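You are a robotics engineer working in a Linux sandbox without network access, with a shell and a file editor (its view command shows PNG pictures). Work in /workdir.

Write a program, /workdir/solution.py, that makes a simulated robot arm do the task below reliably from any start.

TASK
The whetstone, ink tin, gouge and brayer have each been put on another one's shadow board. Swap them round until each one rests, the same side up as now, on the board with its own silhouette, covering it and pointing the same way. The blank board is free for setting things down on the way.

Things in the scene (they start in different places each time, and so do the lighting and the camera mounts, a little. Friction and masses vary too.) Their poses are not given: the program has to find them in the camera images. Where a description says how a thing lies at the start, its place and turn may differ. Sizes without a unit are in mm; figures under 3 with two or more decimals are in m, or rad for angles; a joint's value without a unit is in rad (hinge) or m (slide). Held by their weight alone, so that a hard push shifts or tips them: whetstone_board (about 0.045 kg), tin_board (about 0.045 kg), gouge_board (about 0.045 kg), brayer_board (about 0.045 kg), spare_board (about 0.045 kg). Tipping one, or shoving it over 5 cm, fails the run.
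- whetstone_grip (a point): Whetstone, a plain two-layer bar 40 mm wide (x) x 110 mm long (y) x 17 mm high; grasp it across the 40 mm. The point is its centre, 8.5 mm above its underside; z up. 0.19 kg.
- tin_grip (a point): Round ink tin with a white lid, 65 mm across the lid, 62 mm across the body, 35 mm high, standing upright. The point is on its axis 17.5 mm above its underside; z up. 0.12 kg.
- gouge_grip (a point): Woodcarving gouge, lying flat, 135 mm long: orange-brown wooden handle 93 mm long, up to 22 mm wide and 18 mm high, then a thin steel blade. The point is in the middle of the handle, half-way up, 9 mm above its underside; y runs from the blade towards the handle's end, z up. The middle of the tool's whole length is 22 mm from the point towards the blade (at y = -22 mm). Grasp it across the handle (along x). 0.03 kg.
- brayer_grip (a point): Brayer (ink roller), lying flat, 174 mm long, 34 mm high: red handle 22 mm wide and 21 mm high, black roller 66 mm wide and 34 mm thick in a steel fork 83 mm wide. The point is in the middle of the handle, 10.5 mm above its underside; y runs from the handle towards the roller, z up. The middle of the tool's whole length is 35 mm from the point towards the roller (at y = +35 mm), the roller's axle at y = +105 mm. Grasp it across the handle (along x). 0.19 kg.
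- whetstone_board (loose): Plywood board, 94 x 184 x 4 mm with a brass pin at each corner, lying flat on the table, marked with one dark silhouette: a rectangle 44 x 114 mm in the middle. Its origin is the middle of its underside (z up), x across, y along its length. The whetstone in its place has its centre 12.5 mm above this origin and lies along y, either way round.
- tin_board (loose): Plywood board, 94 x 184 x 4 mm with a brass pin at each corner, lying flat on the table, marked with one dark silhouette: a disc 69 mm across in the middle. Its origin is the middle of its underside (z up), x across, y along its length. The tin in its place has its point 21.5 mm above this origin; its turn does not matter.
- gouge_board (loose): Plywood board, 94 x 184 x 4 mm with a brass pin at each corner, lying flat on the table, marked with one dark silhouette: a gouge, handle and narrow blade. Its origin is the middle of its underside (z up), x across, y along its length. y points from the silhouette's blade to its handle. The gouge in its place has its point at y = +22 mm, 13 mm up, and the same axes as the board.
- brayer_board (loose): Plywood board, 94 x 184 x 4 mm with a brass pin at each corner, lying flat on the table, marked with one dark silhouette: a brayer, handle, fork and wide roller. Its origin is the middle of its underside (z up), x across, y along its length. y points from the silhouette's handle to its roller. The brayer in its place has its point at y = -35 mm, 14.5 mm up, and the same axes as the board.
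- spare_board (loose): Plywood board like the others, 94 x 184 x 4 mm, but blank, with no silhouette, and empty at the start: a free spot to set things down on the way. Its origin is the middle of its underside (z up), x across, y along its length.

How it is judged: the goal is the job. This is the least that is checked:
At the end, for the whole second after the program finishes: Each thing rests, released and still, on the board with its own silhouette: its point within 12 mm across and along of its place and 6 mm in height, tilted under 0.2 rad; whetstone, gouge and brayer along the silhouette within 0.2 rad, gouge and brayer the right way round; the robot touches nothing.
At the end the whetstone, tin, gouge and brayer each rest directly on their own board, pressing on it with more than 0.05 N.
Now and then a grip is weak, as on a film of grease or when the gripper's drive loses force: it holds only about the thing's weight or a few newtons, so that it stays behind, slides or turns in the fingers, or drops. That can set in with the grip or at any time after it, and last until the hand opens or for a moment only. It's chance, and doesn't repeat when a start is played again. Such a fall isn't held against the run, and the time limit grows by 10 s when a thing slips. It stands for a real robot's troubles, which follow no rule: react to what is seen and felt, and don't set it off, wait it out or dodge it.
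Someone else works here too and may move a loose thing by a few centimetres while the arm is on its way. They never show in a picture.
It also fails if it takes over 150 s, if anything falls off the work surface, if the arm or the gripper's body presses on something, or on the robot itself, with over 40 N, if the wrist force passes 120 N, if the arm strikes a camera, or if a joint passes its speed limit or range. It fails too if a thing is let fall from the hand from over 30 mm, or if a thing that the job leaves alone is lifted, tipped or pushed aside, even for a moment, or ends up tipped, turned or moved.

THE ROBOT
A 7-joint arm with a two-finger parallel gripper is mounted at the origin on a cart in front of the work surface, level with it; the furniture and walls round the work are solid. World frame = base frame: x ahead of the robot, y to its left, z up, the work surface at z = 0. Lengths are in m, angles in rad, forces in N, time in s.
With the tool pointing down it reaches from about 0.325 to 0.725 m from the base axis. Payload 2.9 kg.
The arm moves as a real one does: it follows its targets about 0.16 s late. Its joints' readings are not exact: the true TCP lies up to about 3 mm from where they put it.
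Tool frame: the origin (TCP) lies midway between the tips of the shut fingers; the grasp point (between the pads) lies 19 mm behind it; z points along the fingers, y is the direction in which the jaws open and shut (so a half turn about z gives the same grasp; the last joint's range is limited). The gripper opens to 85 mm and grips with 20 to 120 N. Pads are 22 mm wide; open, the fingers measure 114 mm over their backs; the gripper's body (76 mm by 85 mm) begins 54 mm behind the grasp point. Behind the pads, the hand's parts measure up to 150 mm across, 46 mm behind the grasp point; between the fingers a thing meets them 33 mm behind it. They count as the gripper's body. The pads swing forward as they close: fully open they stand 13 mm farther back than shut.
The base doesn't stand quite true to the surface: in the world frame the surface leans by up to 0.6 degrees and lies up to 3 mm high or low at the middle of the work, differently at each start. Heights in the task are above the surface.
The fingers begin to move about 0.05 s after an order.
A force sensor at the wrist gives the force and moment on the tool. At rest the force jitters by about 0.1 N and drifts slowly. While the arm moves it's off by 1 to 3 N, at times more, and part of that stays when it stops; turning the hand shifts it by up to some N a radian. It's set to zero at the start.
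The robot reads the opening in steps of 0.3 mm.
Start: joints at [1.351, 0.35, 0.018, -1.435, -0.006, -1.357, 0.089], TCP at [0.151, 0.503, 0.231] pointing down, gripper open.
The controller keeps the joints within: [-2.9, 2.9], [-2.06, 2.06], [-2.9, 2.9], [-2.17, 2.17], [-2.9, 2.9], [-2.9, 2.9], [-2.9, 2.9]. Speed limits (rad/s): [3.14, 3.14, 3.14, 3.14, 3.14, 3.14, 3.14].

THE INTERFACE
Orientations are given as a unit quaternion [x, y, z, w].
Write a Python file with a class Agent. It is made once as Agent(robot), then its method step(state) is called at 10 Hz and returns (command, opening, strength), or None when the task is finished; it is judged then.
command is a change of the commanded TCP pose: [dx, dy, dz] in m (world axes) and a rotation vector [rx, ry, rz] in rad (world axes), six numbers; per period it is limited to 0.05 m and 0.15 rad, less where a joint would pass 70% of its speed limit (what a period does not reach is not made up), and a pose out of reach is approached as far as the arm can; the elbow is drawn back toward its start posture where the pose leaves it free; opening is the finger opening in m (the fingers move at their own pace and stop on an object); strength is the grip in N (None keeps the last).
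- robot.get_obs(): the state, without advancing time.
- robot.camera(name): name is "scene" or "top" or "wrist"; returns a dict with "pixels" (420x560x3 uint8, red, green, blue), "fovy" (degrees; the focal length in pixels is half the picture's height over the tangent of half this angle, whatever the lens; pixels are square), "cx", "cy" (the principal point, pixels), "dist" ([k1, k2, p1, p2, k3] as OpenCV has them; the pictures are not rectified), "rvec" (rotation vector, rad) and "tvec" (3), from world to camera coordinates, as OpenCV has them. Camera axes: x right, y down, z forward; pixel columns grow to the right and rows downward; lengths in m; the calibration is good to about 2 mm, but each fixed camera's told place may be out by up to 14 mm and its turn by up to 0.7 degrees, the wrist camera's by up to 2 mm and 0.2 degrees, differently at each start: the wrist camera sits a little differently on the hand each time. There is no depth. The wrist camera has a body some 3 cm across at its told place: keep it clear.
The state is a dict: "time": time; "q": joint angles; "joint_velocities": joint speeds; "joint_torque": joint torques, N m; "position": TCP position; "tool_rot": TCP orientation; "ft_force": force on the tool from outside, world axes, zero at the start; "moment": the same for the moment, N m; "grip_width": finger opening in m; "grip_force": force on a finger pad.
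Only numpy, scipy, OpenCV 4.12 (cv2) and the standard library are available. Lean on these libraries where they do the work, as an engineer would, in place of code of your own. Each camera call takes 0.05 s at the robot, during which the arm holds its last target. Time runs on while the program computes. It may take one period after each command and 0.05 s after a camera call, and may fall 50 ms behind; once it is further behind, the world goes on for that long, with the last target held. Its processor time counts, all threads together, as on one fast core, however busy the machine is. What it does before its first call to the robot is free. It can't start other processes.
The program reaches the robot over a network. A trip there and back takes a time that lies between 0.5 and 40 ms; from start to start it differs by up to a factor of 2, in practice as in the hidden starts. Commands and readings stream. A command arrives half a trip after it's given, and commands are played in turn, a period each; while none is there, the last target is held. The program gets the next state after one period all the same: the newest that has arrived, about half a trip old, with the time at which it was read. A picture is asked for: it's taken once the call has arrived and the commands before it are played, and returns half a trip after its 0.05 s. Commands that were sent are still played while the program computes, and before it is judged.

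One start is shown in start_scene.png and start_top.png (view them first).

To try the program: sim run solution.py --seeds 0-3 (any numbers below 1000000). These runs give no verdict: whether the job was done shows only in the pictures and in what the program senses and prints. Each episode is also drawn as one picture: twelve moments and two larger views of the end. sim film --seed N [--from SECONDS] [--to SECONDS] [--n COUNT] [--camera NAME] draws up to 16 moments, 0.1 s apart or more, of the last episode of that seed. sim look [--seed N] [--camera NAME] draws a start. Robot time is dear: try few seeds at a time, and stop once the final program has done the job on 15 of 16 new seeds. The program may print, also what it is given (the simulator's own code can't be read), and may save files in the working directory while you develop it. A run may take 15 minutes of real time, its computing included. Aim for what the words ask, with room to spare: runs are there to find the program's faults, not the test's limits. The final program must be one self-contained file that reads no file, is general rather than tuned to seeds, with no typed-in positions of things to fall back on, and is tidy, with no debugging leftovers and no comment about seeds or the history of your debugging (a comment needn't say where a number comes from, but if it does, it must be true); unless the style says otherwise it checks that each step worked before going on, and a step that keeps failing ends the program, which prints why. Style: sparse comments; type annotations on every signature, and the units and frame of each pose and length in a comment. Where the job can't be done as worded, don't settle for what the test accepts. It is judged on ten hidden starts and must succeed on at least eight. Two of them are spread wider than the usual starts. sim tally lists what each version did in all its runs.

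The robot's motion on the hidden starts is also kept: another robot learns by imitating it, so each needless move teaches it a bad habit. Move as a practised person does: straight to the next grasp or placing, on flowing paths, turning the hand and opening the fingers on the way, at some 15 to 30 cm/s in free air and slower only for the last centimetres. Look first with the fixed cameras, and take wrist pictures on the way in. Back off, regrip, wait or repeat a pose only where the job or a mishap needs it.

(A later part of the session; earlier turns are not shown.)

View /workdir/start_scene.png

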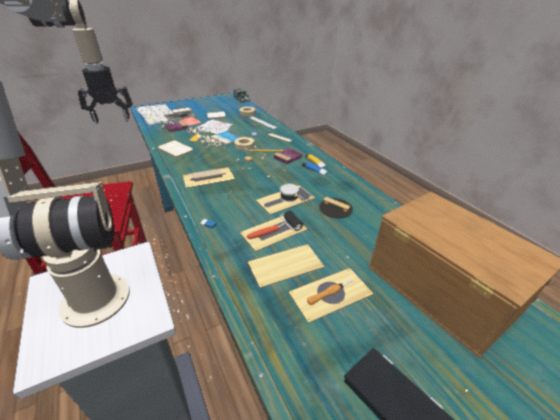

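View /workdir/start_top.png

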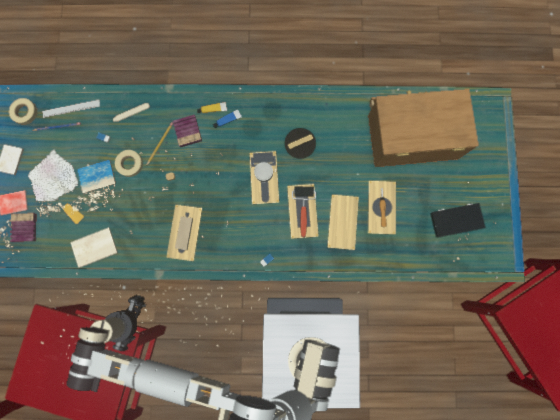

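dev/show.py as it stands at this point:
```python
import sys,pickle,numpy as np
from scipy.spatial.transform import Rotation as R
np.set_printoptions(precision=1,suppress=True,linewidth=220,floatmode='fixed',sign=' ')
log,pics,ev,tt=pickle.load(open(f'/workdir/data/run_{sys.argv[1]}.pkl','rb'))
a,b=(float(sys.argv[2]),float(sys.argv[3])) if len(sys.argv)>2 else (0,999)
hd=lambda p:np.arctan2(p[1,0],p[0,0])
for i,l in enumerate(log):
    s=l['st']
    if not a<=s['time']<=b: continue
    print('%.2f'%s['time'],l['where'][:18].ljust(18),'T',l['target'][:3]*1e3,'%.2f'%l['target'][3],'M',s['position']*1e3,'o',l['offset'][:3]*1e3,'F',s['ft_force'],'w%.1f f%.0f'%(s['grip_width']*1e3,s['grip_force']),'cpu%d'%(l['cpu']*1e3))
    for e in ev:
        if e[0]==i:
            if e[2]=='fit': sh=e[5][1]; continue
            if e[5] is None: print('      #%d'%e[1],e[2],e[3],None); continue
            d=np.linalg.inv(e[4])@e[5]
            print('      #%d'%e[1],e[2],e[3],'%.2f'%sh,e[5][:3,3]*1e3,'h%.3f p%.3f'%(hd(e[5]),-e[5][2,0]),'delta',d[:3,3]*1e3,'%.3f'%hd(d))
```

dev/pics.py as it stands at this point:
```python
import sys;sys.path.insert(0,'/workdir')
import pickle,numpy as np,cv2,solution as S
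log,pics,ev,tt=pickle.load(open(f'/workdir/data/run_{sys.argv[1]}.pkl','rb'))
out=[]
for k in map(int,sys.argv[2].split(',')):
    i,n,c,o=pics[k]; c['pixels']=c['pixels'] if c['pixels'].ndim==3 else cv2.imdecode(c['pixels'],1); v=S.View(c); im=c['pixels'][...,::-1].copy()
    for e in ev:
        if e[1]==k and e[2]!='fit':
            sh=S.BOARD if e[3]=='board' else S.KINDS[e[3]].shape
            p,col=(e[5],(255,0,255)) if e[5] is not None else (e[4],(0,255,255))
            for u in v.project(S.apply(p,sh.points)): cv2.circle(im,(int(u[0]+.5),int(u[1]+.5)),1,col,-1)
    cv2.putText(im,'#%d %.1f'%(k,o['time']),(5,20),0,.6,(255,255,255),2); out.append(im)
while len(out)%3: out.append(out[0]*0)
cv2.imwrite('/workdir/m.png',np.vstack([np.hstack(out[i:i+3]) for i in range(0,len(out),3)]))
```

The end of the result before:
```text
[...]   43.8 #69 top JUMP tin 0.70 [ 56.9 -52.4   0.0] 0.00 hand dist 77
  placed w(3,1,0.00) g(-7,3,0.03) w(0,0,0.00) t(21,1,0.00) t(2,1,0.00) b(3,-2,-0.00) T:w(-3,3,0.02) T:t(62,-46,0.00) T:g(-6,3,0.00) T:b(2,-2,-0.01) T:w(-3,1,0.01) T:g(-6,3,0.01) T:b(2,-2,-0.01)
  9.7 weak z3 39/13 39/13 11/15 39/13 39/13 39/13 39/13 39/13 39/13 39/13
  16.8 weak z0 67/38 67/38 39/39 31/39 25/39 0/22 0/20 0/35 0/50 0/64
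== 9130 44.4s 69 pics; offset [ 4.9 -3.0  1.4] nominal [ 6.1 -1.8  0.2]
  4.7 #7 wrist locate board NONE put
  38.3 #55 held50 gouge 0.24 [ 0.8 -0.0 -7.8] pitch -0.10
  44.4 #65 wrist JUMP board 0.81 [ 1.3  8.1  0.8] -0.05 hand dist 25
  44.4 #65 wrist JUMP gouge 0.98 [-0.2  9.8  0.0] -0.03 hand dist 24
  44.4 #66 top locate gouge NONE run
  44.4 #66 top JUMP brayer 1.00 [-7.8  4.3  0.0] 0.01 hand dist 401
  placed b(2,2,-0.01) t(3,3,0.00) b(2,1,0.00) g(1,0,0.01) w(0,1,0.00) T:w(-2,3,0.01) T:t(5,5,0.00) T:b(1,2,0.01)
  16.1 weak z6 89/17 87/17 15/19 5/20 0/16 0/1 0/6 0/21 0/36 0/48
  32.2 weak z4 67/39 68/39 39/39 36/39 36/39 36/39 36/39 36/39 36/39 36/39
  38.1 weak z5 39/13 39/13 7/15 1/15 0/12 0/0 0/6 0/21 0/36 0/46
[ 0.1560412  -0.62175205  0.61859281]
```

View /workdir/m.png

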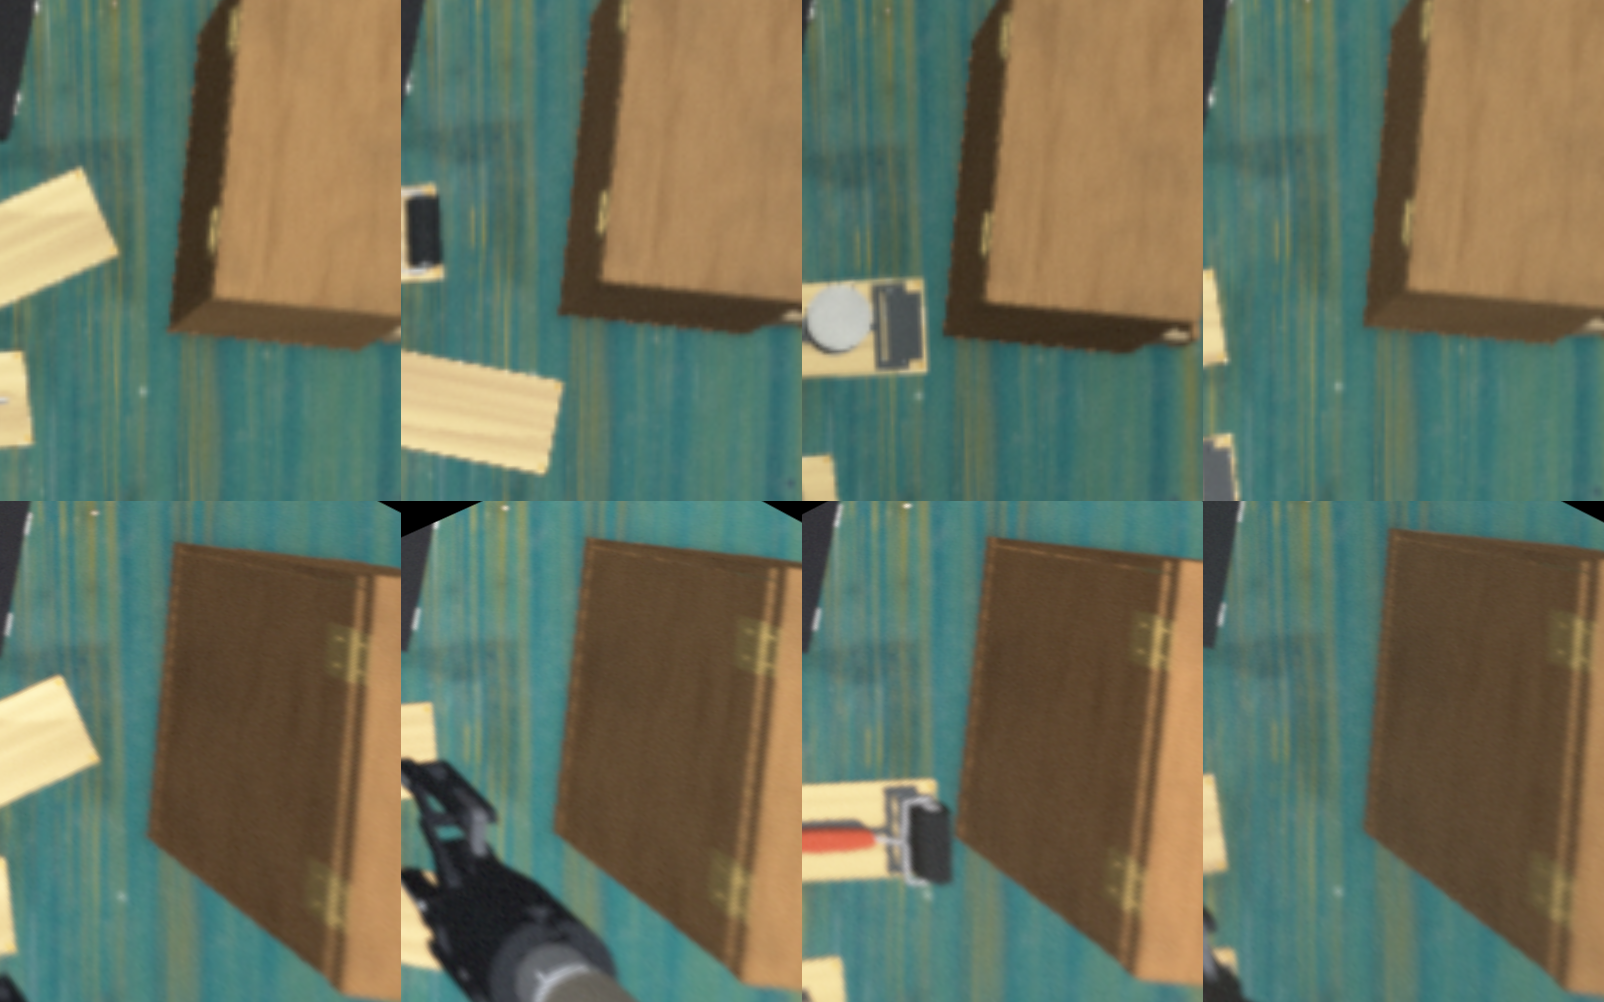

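```bash
cd /workdir; python3 dev/show.py 4816 9.3 13.5 | cut -c1-170;  python3 dev/show.py 9130 42.3 45 | cut -c1-170; python3 dev/show.py 9130 1.9 3.4 | cut -c1-170; python3 dev/pics.py 4816 15,16,17,18,19,20; mv m.png m2.png;  python3 dev/pics.py 9130 62,63,64,65,6,7
```

View /workdir/m2.png

View /workdir/m.png

```text
9.32 pick               T [ 479.2  119.5    3.0] 0.04 M [ 478.9  119.4    3.1] o [ 2.5  2.2  3.9] F [-0.4 -0.4 -0.4] w25.2 f0 cpu0
9.43 put                T [ 479.2  119.5    6.6] 0.04 M [ 478.8  119.4    2.9] o [ 2.5  2.2  3.8] F [-0.3  0.1  2.0] w13.4 f39 cpu38
9.57 put                T [ 479.2  119.5   16.9] 0.04 M [ 478.8  119.4    2.8] o [ 2.4  2.2  3.8] F [-0.1 -0.3  4.1] w13.4 f39 cpu0
9.68 put                T [ 478.5  121.7   33.3] 0.04 M [ 478.0  118.8    2.7] o [ 2.2  2.1  3.5] F [ 0.6 -0.3 -0.4] w14.6 f11 cpu0
9.78 put                T [ 475.4  132.3   47.3] 0.04 M [ 474.4  117.2    7.8] o [ 1.4  1.7  3.4] F [-0.6 -0.2 -1.6] w13.4 f39 cpu0
9.88 put                T [ 469.4  152.7   56.7] 0.04 M [ 475.3  116.6   21.6] o [ 1.1  1.4  3.4] F [ 0.2 -0.8 -0.7] w13.4 f39 cpu0
9.97 put                T [ 459.8  179.7   69.9] 0.04 M [ 475.5  123.8   35.9] o [ 1.0  1.4  3.4] F [ 0.3 -1.8 -1.2] w13.4 f39 cpu201
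      #16 held51 gouge 0.55 [ 504.9  124.9   38.5] h0.008 p-0.383 delta [ 6.7  0.1  4.6] -0.001
10.13 put                T [ 450.0  207.3   79.5] 0.03 M [ 469.8  150.1   52.2] o [ 1.0  1.4  3.4] F [-0.3 -0.0 -0.8] w13.4 f39 cpu0
10.23 put                T [ 440.7  235.0   85.8] 0.03 M [ 464.6  166.5   62.2] o [ 1.1  1.4  3.3] F [ 0.7 -2.3 -0.7] w13.4 f39 cpu0
10.33 put                T [ 432.0  262.6   89.2] 0.03 M [ 456.7  190.4   72.1] o [ 1.1  1.4  3.3] F [-0.4 -2.4 -0.2] w13.4 f39 cpu0
10.43 put                T [ 423.6  290.3   90.7] 0.03 M [ 446.8  220.5   79.6] o [ 1.1  1.4  3.2] F [-1.3 -0.8 -1.0] w13.4 f39 cpu10
      #17 held51 gouge 0.96 [ 476.5  220.6   81.3] h0.013 p-0.386 delta [ 6.7  0.1  4.6] -0.001
10.58 put                T [ 415.4  318.0   91.2] 0.02 M [ 433.9  257.3   86.6] o [ 1.1  1.4  3.2] F [ 0.2 -0.7 -1.4] w13.4 f39 cpu0
10.68 put                T [ 407.3  345.6   91.1] 0.02 M [ 429.9  275.9   91.5] o [ 1.2  1.4  3.2] F [ 0.1 -1.1 -0.9] w13.4 f39 cpu0
10.78 put                T [ 399.7  373.1   91.6] 0.02 M [ 422.7  300.2   93.4] o [ 1.2  1.4  3.4] F [-0.8 -0.8 -1.0] w13.4 f39 cpu51
      #18 held51 gouge 0.98 [ 452.3  299.9   95.2] h0.000 p-0.390 delta [ 6.7  0.1  4.6] -0.001
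      #18 locate board 0.86 [ 408.9  442.1    1.4] h-0.005 p-0.000 delta [ 1.6  0.1  2.1] -0.001
10.93 put                T [ 393.0  398.0   90.3] 0.02 M [ 408.2  341.9   93.9] o [ 1.2  1.4  3.5] F [-1.4  1.0 -0.3] w13.4 f39 cpu0
11.03 put                T [ 387.2  418.9   85.0] 0.01 M [ 404.6  360.7   94.1] o [ 1.3  1.4  3.6] F [-0.5 -0.5 -0.7] w13.4 f39 cpu0
11.13 put                T [ 382.6  434.2   74.4] 0.01 M [ 400.4  382.0   93.2] o [ 1.4  1.3  3.7] F [ 0.7 -0.9 -0.8] w13.4 f39 cpu37
      #19 held51 gouge 1.00 [ 430.1  381.5   95.1] h-0.006 p-0.392 delta [ 6.7  0.1  4.6] -0.001
      #19 locate board 0.51 [407.7 442.3  -0.5] h-0.006 p-0.000 delta [-1.2  0.2 -1.9] -0.000
11.28 put                T [ 380.1  441.5   60.5] 0.01 M [ 387.4  415.2   88.0] o [ 1.3  1.3  3.7] F [-2.2  1.6 -0.6] w13.4 f39 cpu0
11.38 put                T [ 379.5  442.8   48.1] 0.01 M [ 384.2  426.2   79.6] o [ 1.4  1.3  3.8] F [-0.0 -0.3  0.1] w13.4 f39 cpu0
11.48 put                T [ 379.4  442.8   39.3] 0.01 M [ 381.7  435.5   67.1] o [ 1.4  1.3  3.8] F [-0.8  0.3 -1.1] w13.4 f39 cpu0
11.58 put                T [ 379.3  442.8   34.4] 0.01 M [ 380.5  441.0   54.9] o [ 1.4  1.2  3.8] F [-0.4  0.1 -0.7] w13.4 f39 cpu0
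11.68 put                T [ 379.3  442.8   32.1] 0.01 M [ 381.2  444.8   46.2] o [ 1.6  1.4  3.8] F [ 0.2  0.3 -0.9] w13.4 f39 cpu0
11.78 put                T [ 379.3  442.8   28.1] 0.01 M [ 380.5  445.4   39.1] o [ 1.6  1.4  3.8] F [-0.5 -0.3 -1.2] w13.4 f39 cpu0
11.88 put                T [ 379.3  442.8   24.1] 0.01 M [ 380.4  444.6   34.3] o [ 1.6  1.4  3.8] F [ 0.5 -0.1 -0.6] w13.4 f39 cpu0
11.98 put                T [ 379.3  442.8   20.1] 0.01 M [ 380.7  443.6   30.1] o [ 1.6  1.4  3.8] F [ 0.1  0.1 -1.0] w13.4 f39 cpu0
12.08 put                T [ 379.3  442.8   16.1] 0.01 M [ 381.5  442.4   25.9] o [ 1.6  1.4  3.8] F [-0.2 -0.3 -0.7] w13.4 f39 cpu0
12.18 put                T [ 379.3  442.8   12.1] 0.01 M [ 382.5  441.2   21.8] o [ 1.6  1.4  3.8] F [-0.3 -0.4 -0.5] w13.4 f39 cpu0
12.28 put                T [ 379.3  442.8    8.1] 0.01 M [ 383.2  440.4   17.7] o [ 1.6  1.4  3.8] F [ 0.1 -0.5 -0.2] w13.4 f39 cpu0
12.38 put                T [ 379.3  442.8    4.1] 0.01 M [ 381.7  441.7   13.6] o [ 1.6  1.4  3.8] F [-0.2  0.1 -0.6] w13.4 f39 cpu0
12.48 put                T [ 379.3  442.8    0.1] 0.01 M [ 380.7  442.3    9.5] o [ 1.6  1.4  3.8] F [-0.1 -0.2 -0.8] w13.4 f39 cpu0
12.58 put                T [379.3 442.8  -2.6] 0.01 M [ 380.1  442.8    5.5] o [ 1.6  1.4  3.8] F [ 0.1  0.0 -1.0] w13.4 f39 cpu0
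12.68 put/release        T [ 379.3  442.8    1.2] 0.01 M [ 379.9  442.9    2.2] o [ 1.6  1.4  3.8] F [-0.6  0.1  7.5] w13.4 f40 cpu0
12.78 put/release        T [ 379.3  442.8    1.2] 0.01 M [ 379.8  443.4    0.4] o [ 1.6  1.4  3.8] F [-0.1 -0.1 -0.5] w19.3 f0 cpu0
12.88 pick/travel        T [ 379.3  442.8    4.7] 0.01 M [380.1 442.6  -0.6] o [ 1.8  1.4  3.9] F [ 0.1  0.1 -1.7] w34.2 f0 cpu3
12.98 pick/travel        T [ 379.3  442.8   14.8] 0.01 M [379.5 443.1  -0.6] o [ 1.8  1.5  3.6] F [-0.1 -0.4 -1.2] w45.7 f0 cpu0
13.08 pick/travel        T [ 379.4  442.7   31.7] 0.01 M [378.5 441.8  -0.5] o [ 1.6  1.3  3.4] F [-0.1 -0.3 -1.0] w46.0 f0 cpu0
13.18 pick/travel        T [ 380.9  438.0   53.5] 0.02 M [ 376.6  439.3    4.9] o [ 1.2  0.7  3.3] F [-0.4 -0.5 -1.8] w46.0 f0 cpu1
13.28 pick/travel        T [ 384.8  426.1   70.3] 0.02 M [ 377.5  440.2   20.4] o [ 1.1  0.5  3.3] F [-0.3 -1.1 -0.6] w46.0 f0 cpu0
13.38 pick/travel        T [ 391.2  406.5   81.3] 0.02 M [ 378.1  440.0   39.5] o [ 1.0  0.5  3.3] F [ 0.2 -0.4  0.6] w52.0 f0 cpu108
      #20 locate board 0.77 [407.3 441.7  -0.8] h-0.009 p-0.000 delta [-0.4 -0.6 -0.3] -0.003
      #20 locate gouge 0.96 [400.0 444.7  -0.8] h0.020 p-0.000 delta [-7.7  2.4  0.0] 0.026
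42.38 put                T [ 518.6  203.0   55.3] -0.01 M [ 510.6  259.7   64.1] o [ 5.7 -2.7  1.4] F [-0.9  1.1 -0.1] w13.7 f39 cpu0
42.48 put                T [ 521.9  187.3   45.1] -0.01 M [ 513.7  238.1   62.6] o [ 5.8 -2.7  1.4] F [-0.0  0.8 -0.1] w13.7 f39 cpu53
      #64 held50 gouge 1.00 [ 536.7  235.4   60.0] h-0.010 p0.020 delta [-0.0  0.0  0.0] 0.000
      #64 locate board 0.73 [ 547.0  177.2    2.1] h-0.013 p-0.000 delta [ 0.8 -0.3 -0.2] -0.004
42.64 put                T [ 523.6  179.7   31.6] -0.01 M [ 520.3  205.9   57.0] o [ 5.8 -2.7  1.4] F [ 0.9 -0.1  0.4] w13.7 f39 cpu0
42.74 put                T [ 524.0  178.3   19.6] -0.01 M [ 523.4  192.7   52.0] o [ 5.9 -2.7  1.5] F [ 0.6 -0.9  1.0] w13.7 f39 cpu0
42.84 put                T [ 524.1  178.2   11.0] -0.01 M [ 524.5  185.7   41.1] o [ 6.1 -2.6  1.6] F [ 0.9  0.2 -0.2] w13.7 f39 cpu0
42.94 put                T [ 524.1  178.2    6.3] -0.01 M [ 524.4  181.2   28.0] o [ 6.1 -2.5  1.6] F [ 0.3 -0.4 -0.4] w13.7 f39 cpu0
43.04 put                T [ 524.1  178.2    4.0] -0.01 M [ 523.8  180.2   17.2] o [ 6.1 -2.3  1.6] F [-0.1  0.5 -0.6] w13.7 f39 cpu0
43.14 put                T [ 524.1  178.2    2.0] -0.01 M [ 523.6  179.9    9.8] o [ 6.1 -2.3  1.6] F [ 0.1  0.2 -0.7] w13.7 f39 cpu0
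43.24 put                T [ 524.1  178.2    2.0] -0.01 M [ 523.6  179.6    5.5] o [ 6.1 -2.3  1.6] F [-0.1  0.3 -0.3] w13.7 f39 cpu1
43.34 put/release        T [ 524.1  178.2    4.3] -0.01 M [ 524.0  179.7    5.3] o [ 6.1 -2.3  1.6] F [-4.0 -1.7 19.4] w13.7 f47 cpu0
43.44 put/release        T [ 524.1  178.2    4.3] -0.01 M [ 524.9  178.5    5.1] o [ 6.1 -2.3  1.6] F [-2.2 -2.9 12.1] w19.3 f6 cpu0
43.54 rise/move          T [ 524.1  178.2    7.5] -0.01 M [ 525.6  177.1    4.3] o [ 6.4 -2.6  1.9] F [ 1.0 -0.6  1.1] w34.5 f1 cpu0
43.64 rise/move          T [ 524.1  178.2   16.9] -0.01 M [ 523.8  179.7    3.5] o [ 6.2 -2.2  1.7] F [-0.1  0.3  0.0] w45.7 f0 cpu1
43.74 rise/move          T [ 524.1  178.2   32.5] -0.01 M [ 521.9  182.2    3.5] o [ 5.8 -1.5  1.5] F [ 0.8  0.2  0.0] w46.0 f0 cpu0
43.84 rise/move          T [ 524.1  178.2   49.8] -0.01 M [ 519.2  179.1    7.5] o [ 5.1 -1.5  1.4] F [ 0.6  0.1 -1.6] w46.0 f0 cpu0
43.94 rise/move          T [ 524.1  178.2   63.9] -0.01 M [ 520.3  176.4   20.6] o [ 4.7 -1.8  1.4] F [ 0.6  0.2 -0.8] w46.0 f0 cpu0
44.04 rise/move          T [ 524.1  178.2   74.9] -0.01 M [ 523.0  174.8   37.2] o [ 4.7 -2.1  1.4] F [ 0.7  0.9  0.1] w46.0 f0 cpu0
44.14 rise/move          T [ 524.1  178.2   82.7] -0.01 M [ 524.1  173.5   51.9] o [ 4.7 -2.4  1.4] F [ 1.0  0.3  0.3] w46.0 f0 cpu0
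44.24 rise/move          T [ 524.1  178.2   87.0] -0.01 M [ 524.8  173.9   64.8] o [ 4.8 -2.8  1.4] F [-0.0 -0.2 -0.7] w46.0 f0 cpu0
44.34 rise/move          T [ 524.1  178.2   89.0] -0.01 M [ 525.0  176.0   75.0] o [ 4.9 -3.0  1.4] F [-0.1  0.2  0.3] w46.0 f0 cpu0
44.44 run                T [ 524.1  178.2   89.0] -0.01 M [ 524.9  177.7   81.6] o [ 4.9 -3.0  1.4] F [ 0.0  0.3 -0.1] w46.0 f0 cpu358
      #65 locate board 0.81 [ 548.5  185.3    2.9] h-0.067 p-0.000 delta [ 1.3  8.1  0.8] -0.053
      #65 locate gouge 0.98 [ 546.9  186.9    2.9] h-0.045 p-0.000 delta [-0.2  9.8  0.0] -0.032
      #66 locate board 1.00 [453.0 -42.0   3.0] h-0.130 p-0.000 delta [-3.7  1.9  0.0] 0.002
      #66 locate whetstone 1.00 [451.2 -38.8   3.0] h-0.124 p-0.000 delta [-6.3  4.2  0.0] 0.005
      #66 locate board 0.78 [ 594.0  351.2    1.9] h-0.102 p-0.000 delta [ 0.5 -0.8  0.0] -0.005
      #66 locate tin 1.00 [ 599.1  355.4    1.9] h0.000 p-0.000 delta [ 2.2  1.0  0.0] 0.000
      #66 locate board 0.61 [ 547.1  185.8    2.9] h-0.060 p-0.000 delta [-1.4  0.5  0.0] 0.006
      #66 locate gouge None
      #66 locate board 0.87 [ 539.9 -224.0    3.3] h-0.054 p-0.000 delta [-6.2  3.0  0.0] -0.002
      #66 locate brayer 1.00 [ 540.6 -221.6    3.3] h-0.041 p-0.000 delta [-7.8  4.3  0.0] 0.007
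1.90 pick/travel        T [ 472.8  388.3  124.4] 0.22 M [ 421.6  403.6  139.8] o [-0.3 -0.2  0.9] F [ 0.8  0.7  0.4] w48.1 f0 cpu0
2.00 pick/travel        T [ 494.8  380.5  117.3] 0.15 M [ 443.6  396.0  132.8] o [-0.3 -0.2  0.9] F [ 0.3 -0.1  0.8] w48.1 f0 cpu1
2.10 pick/travel        T [ 519.9  371.4  109.5] 0.08 M [ 466.1  388.9  125.7] o [-0.3 -0.3  0.8] F [-0.2 -0.0  0.6] w48.1 f0 cpu86
      #2 locate board 0.61 [ 594.1  352.6    1.9] h-0.096 p-0.000 delta [ 8.0 -2.6 -2.1] 0.008
      #2 locate brayer 0.53 [ 593.0  347.8    1.9] h-0.093 p-0.000 delta [ 2.4 -0.1  0.0] 0.012
2.25 pick/travel        T [ 544.3  362.7   99.2] 0.02 M [ 496.8  375.6  116.7] o [-0.3 -0.3  0.8] F [-0.2 -0.3  0.2] w48.1 f0 cpu0
2.35 pick/travel        T [ 563.5  355.8   84.4] -0.04 M [ 516.8  367.6  110.8] o [-0.3 -0.4  0.8] F [ 1.1  0.2 -0.1] w48.1 f0 cpu2
2.45 pick/travel        T [ 575.8  351.4   66.5] -0.07 M [ 537.5  361.9  101.7] o [-0.3 -0.5  0.8] F [ 0.1  0.7  0.9] w48.1 f0 cpu1
2.55 pick/travel        T [ 581.4  349.4   48.5] -0.09 M [ 558.1  354.2   88.9] o [-0.2 -0.6  0.7] F [ 0.2  0.0  0.2] w48.1 f0 cpu105
      #3 locate board 0.80 [ 594.3  352.8    1.8] h-0.100 p-0.000 delta [ 0.1  0.2 -0.0] -0.004
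      #3 locate brayer 0.99 [ 592.6  348.3    1.8] h-0.095 p-0.000 delta [-0.4  0.4  0.0] -0.002
2.70 pick/travel        T [ 582.9  349.0   32.8] -0.09 M [ 579.5  341.2   68.7] o [-0.2 -0.9  0.7] F [ 1.6 -1.9  0.2] w48.1 f0 cpu0
2.80 pick/travel        T [ 582.9  349.1   20.6] -0.09 M [ 584.1  345.2   55.2] o [-0.1 -1.1  0.7] F [-0.0  0.4  0.1] w48.1 f0 cpu0
2.90 pick/travel        T [ 582.8  349.2   11.9] -0.10 M [ 587.4  347.6   41.2] o [ 0.2 -1.2  0.7] F [ 0.4  0.7  0.2] w48.1 f0 cpu2
3.00 pick/travel        T [ 582.7  349.2    7.1] -0.10 M [ 590.0  349.6   29.9] o [ 0.9 -1.1  0.7] F [ 0.6  0.9 -0.2] w48.1 f0 cpu2
3.10 pick/travel        T [ 582.7  349.2    4.8] -0.10 M [ 589.1  349.8   18.9] o [ 1.6 -1.0  0.7] F [-0.1  0.4 -0.4] w48.1 f0 cpu0
3.20 pick               T [ 582.7  349.2    4.8] -0.10 M [ 588.1  349.5   11.6] o [ 2.2 -1.0  0.8] F [ 0.9  0.4 -0.3] w48.1 f0 cpu1
3.30 pick               T [ 582.7  349.2    4.8] -0.10 M [ 587.3  349.2    7.6] o [ 2.8 -1.0  0.8] F [ 0.7  0.5  0.1] w42.2 f0 cpu0
3.40 pick               T [ 582.7  349.2    4.8] -0.10 M [ 586.5  348.8    5.1] o [ 3.3 -1.1  0.8] F [ 0.9  0.5  0.1] w27.3 f0 cpu0
```

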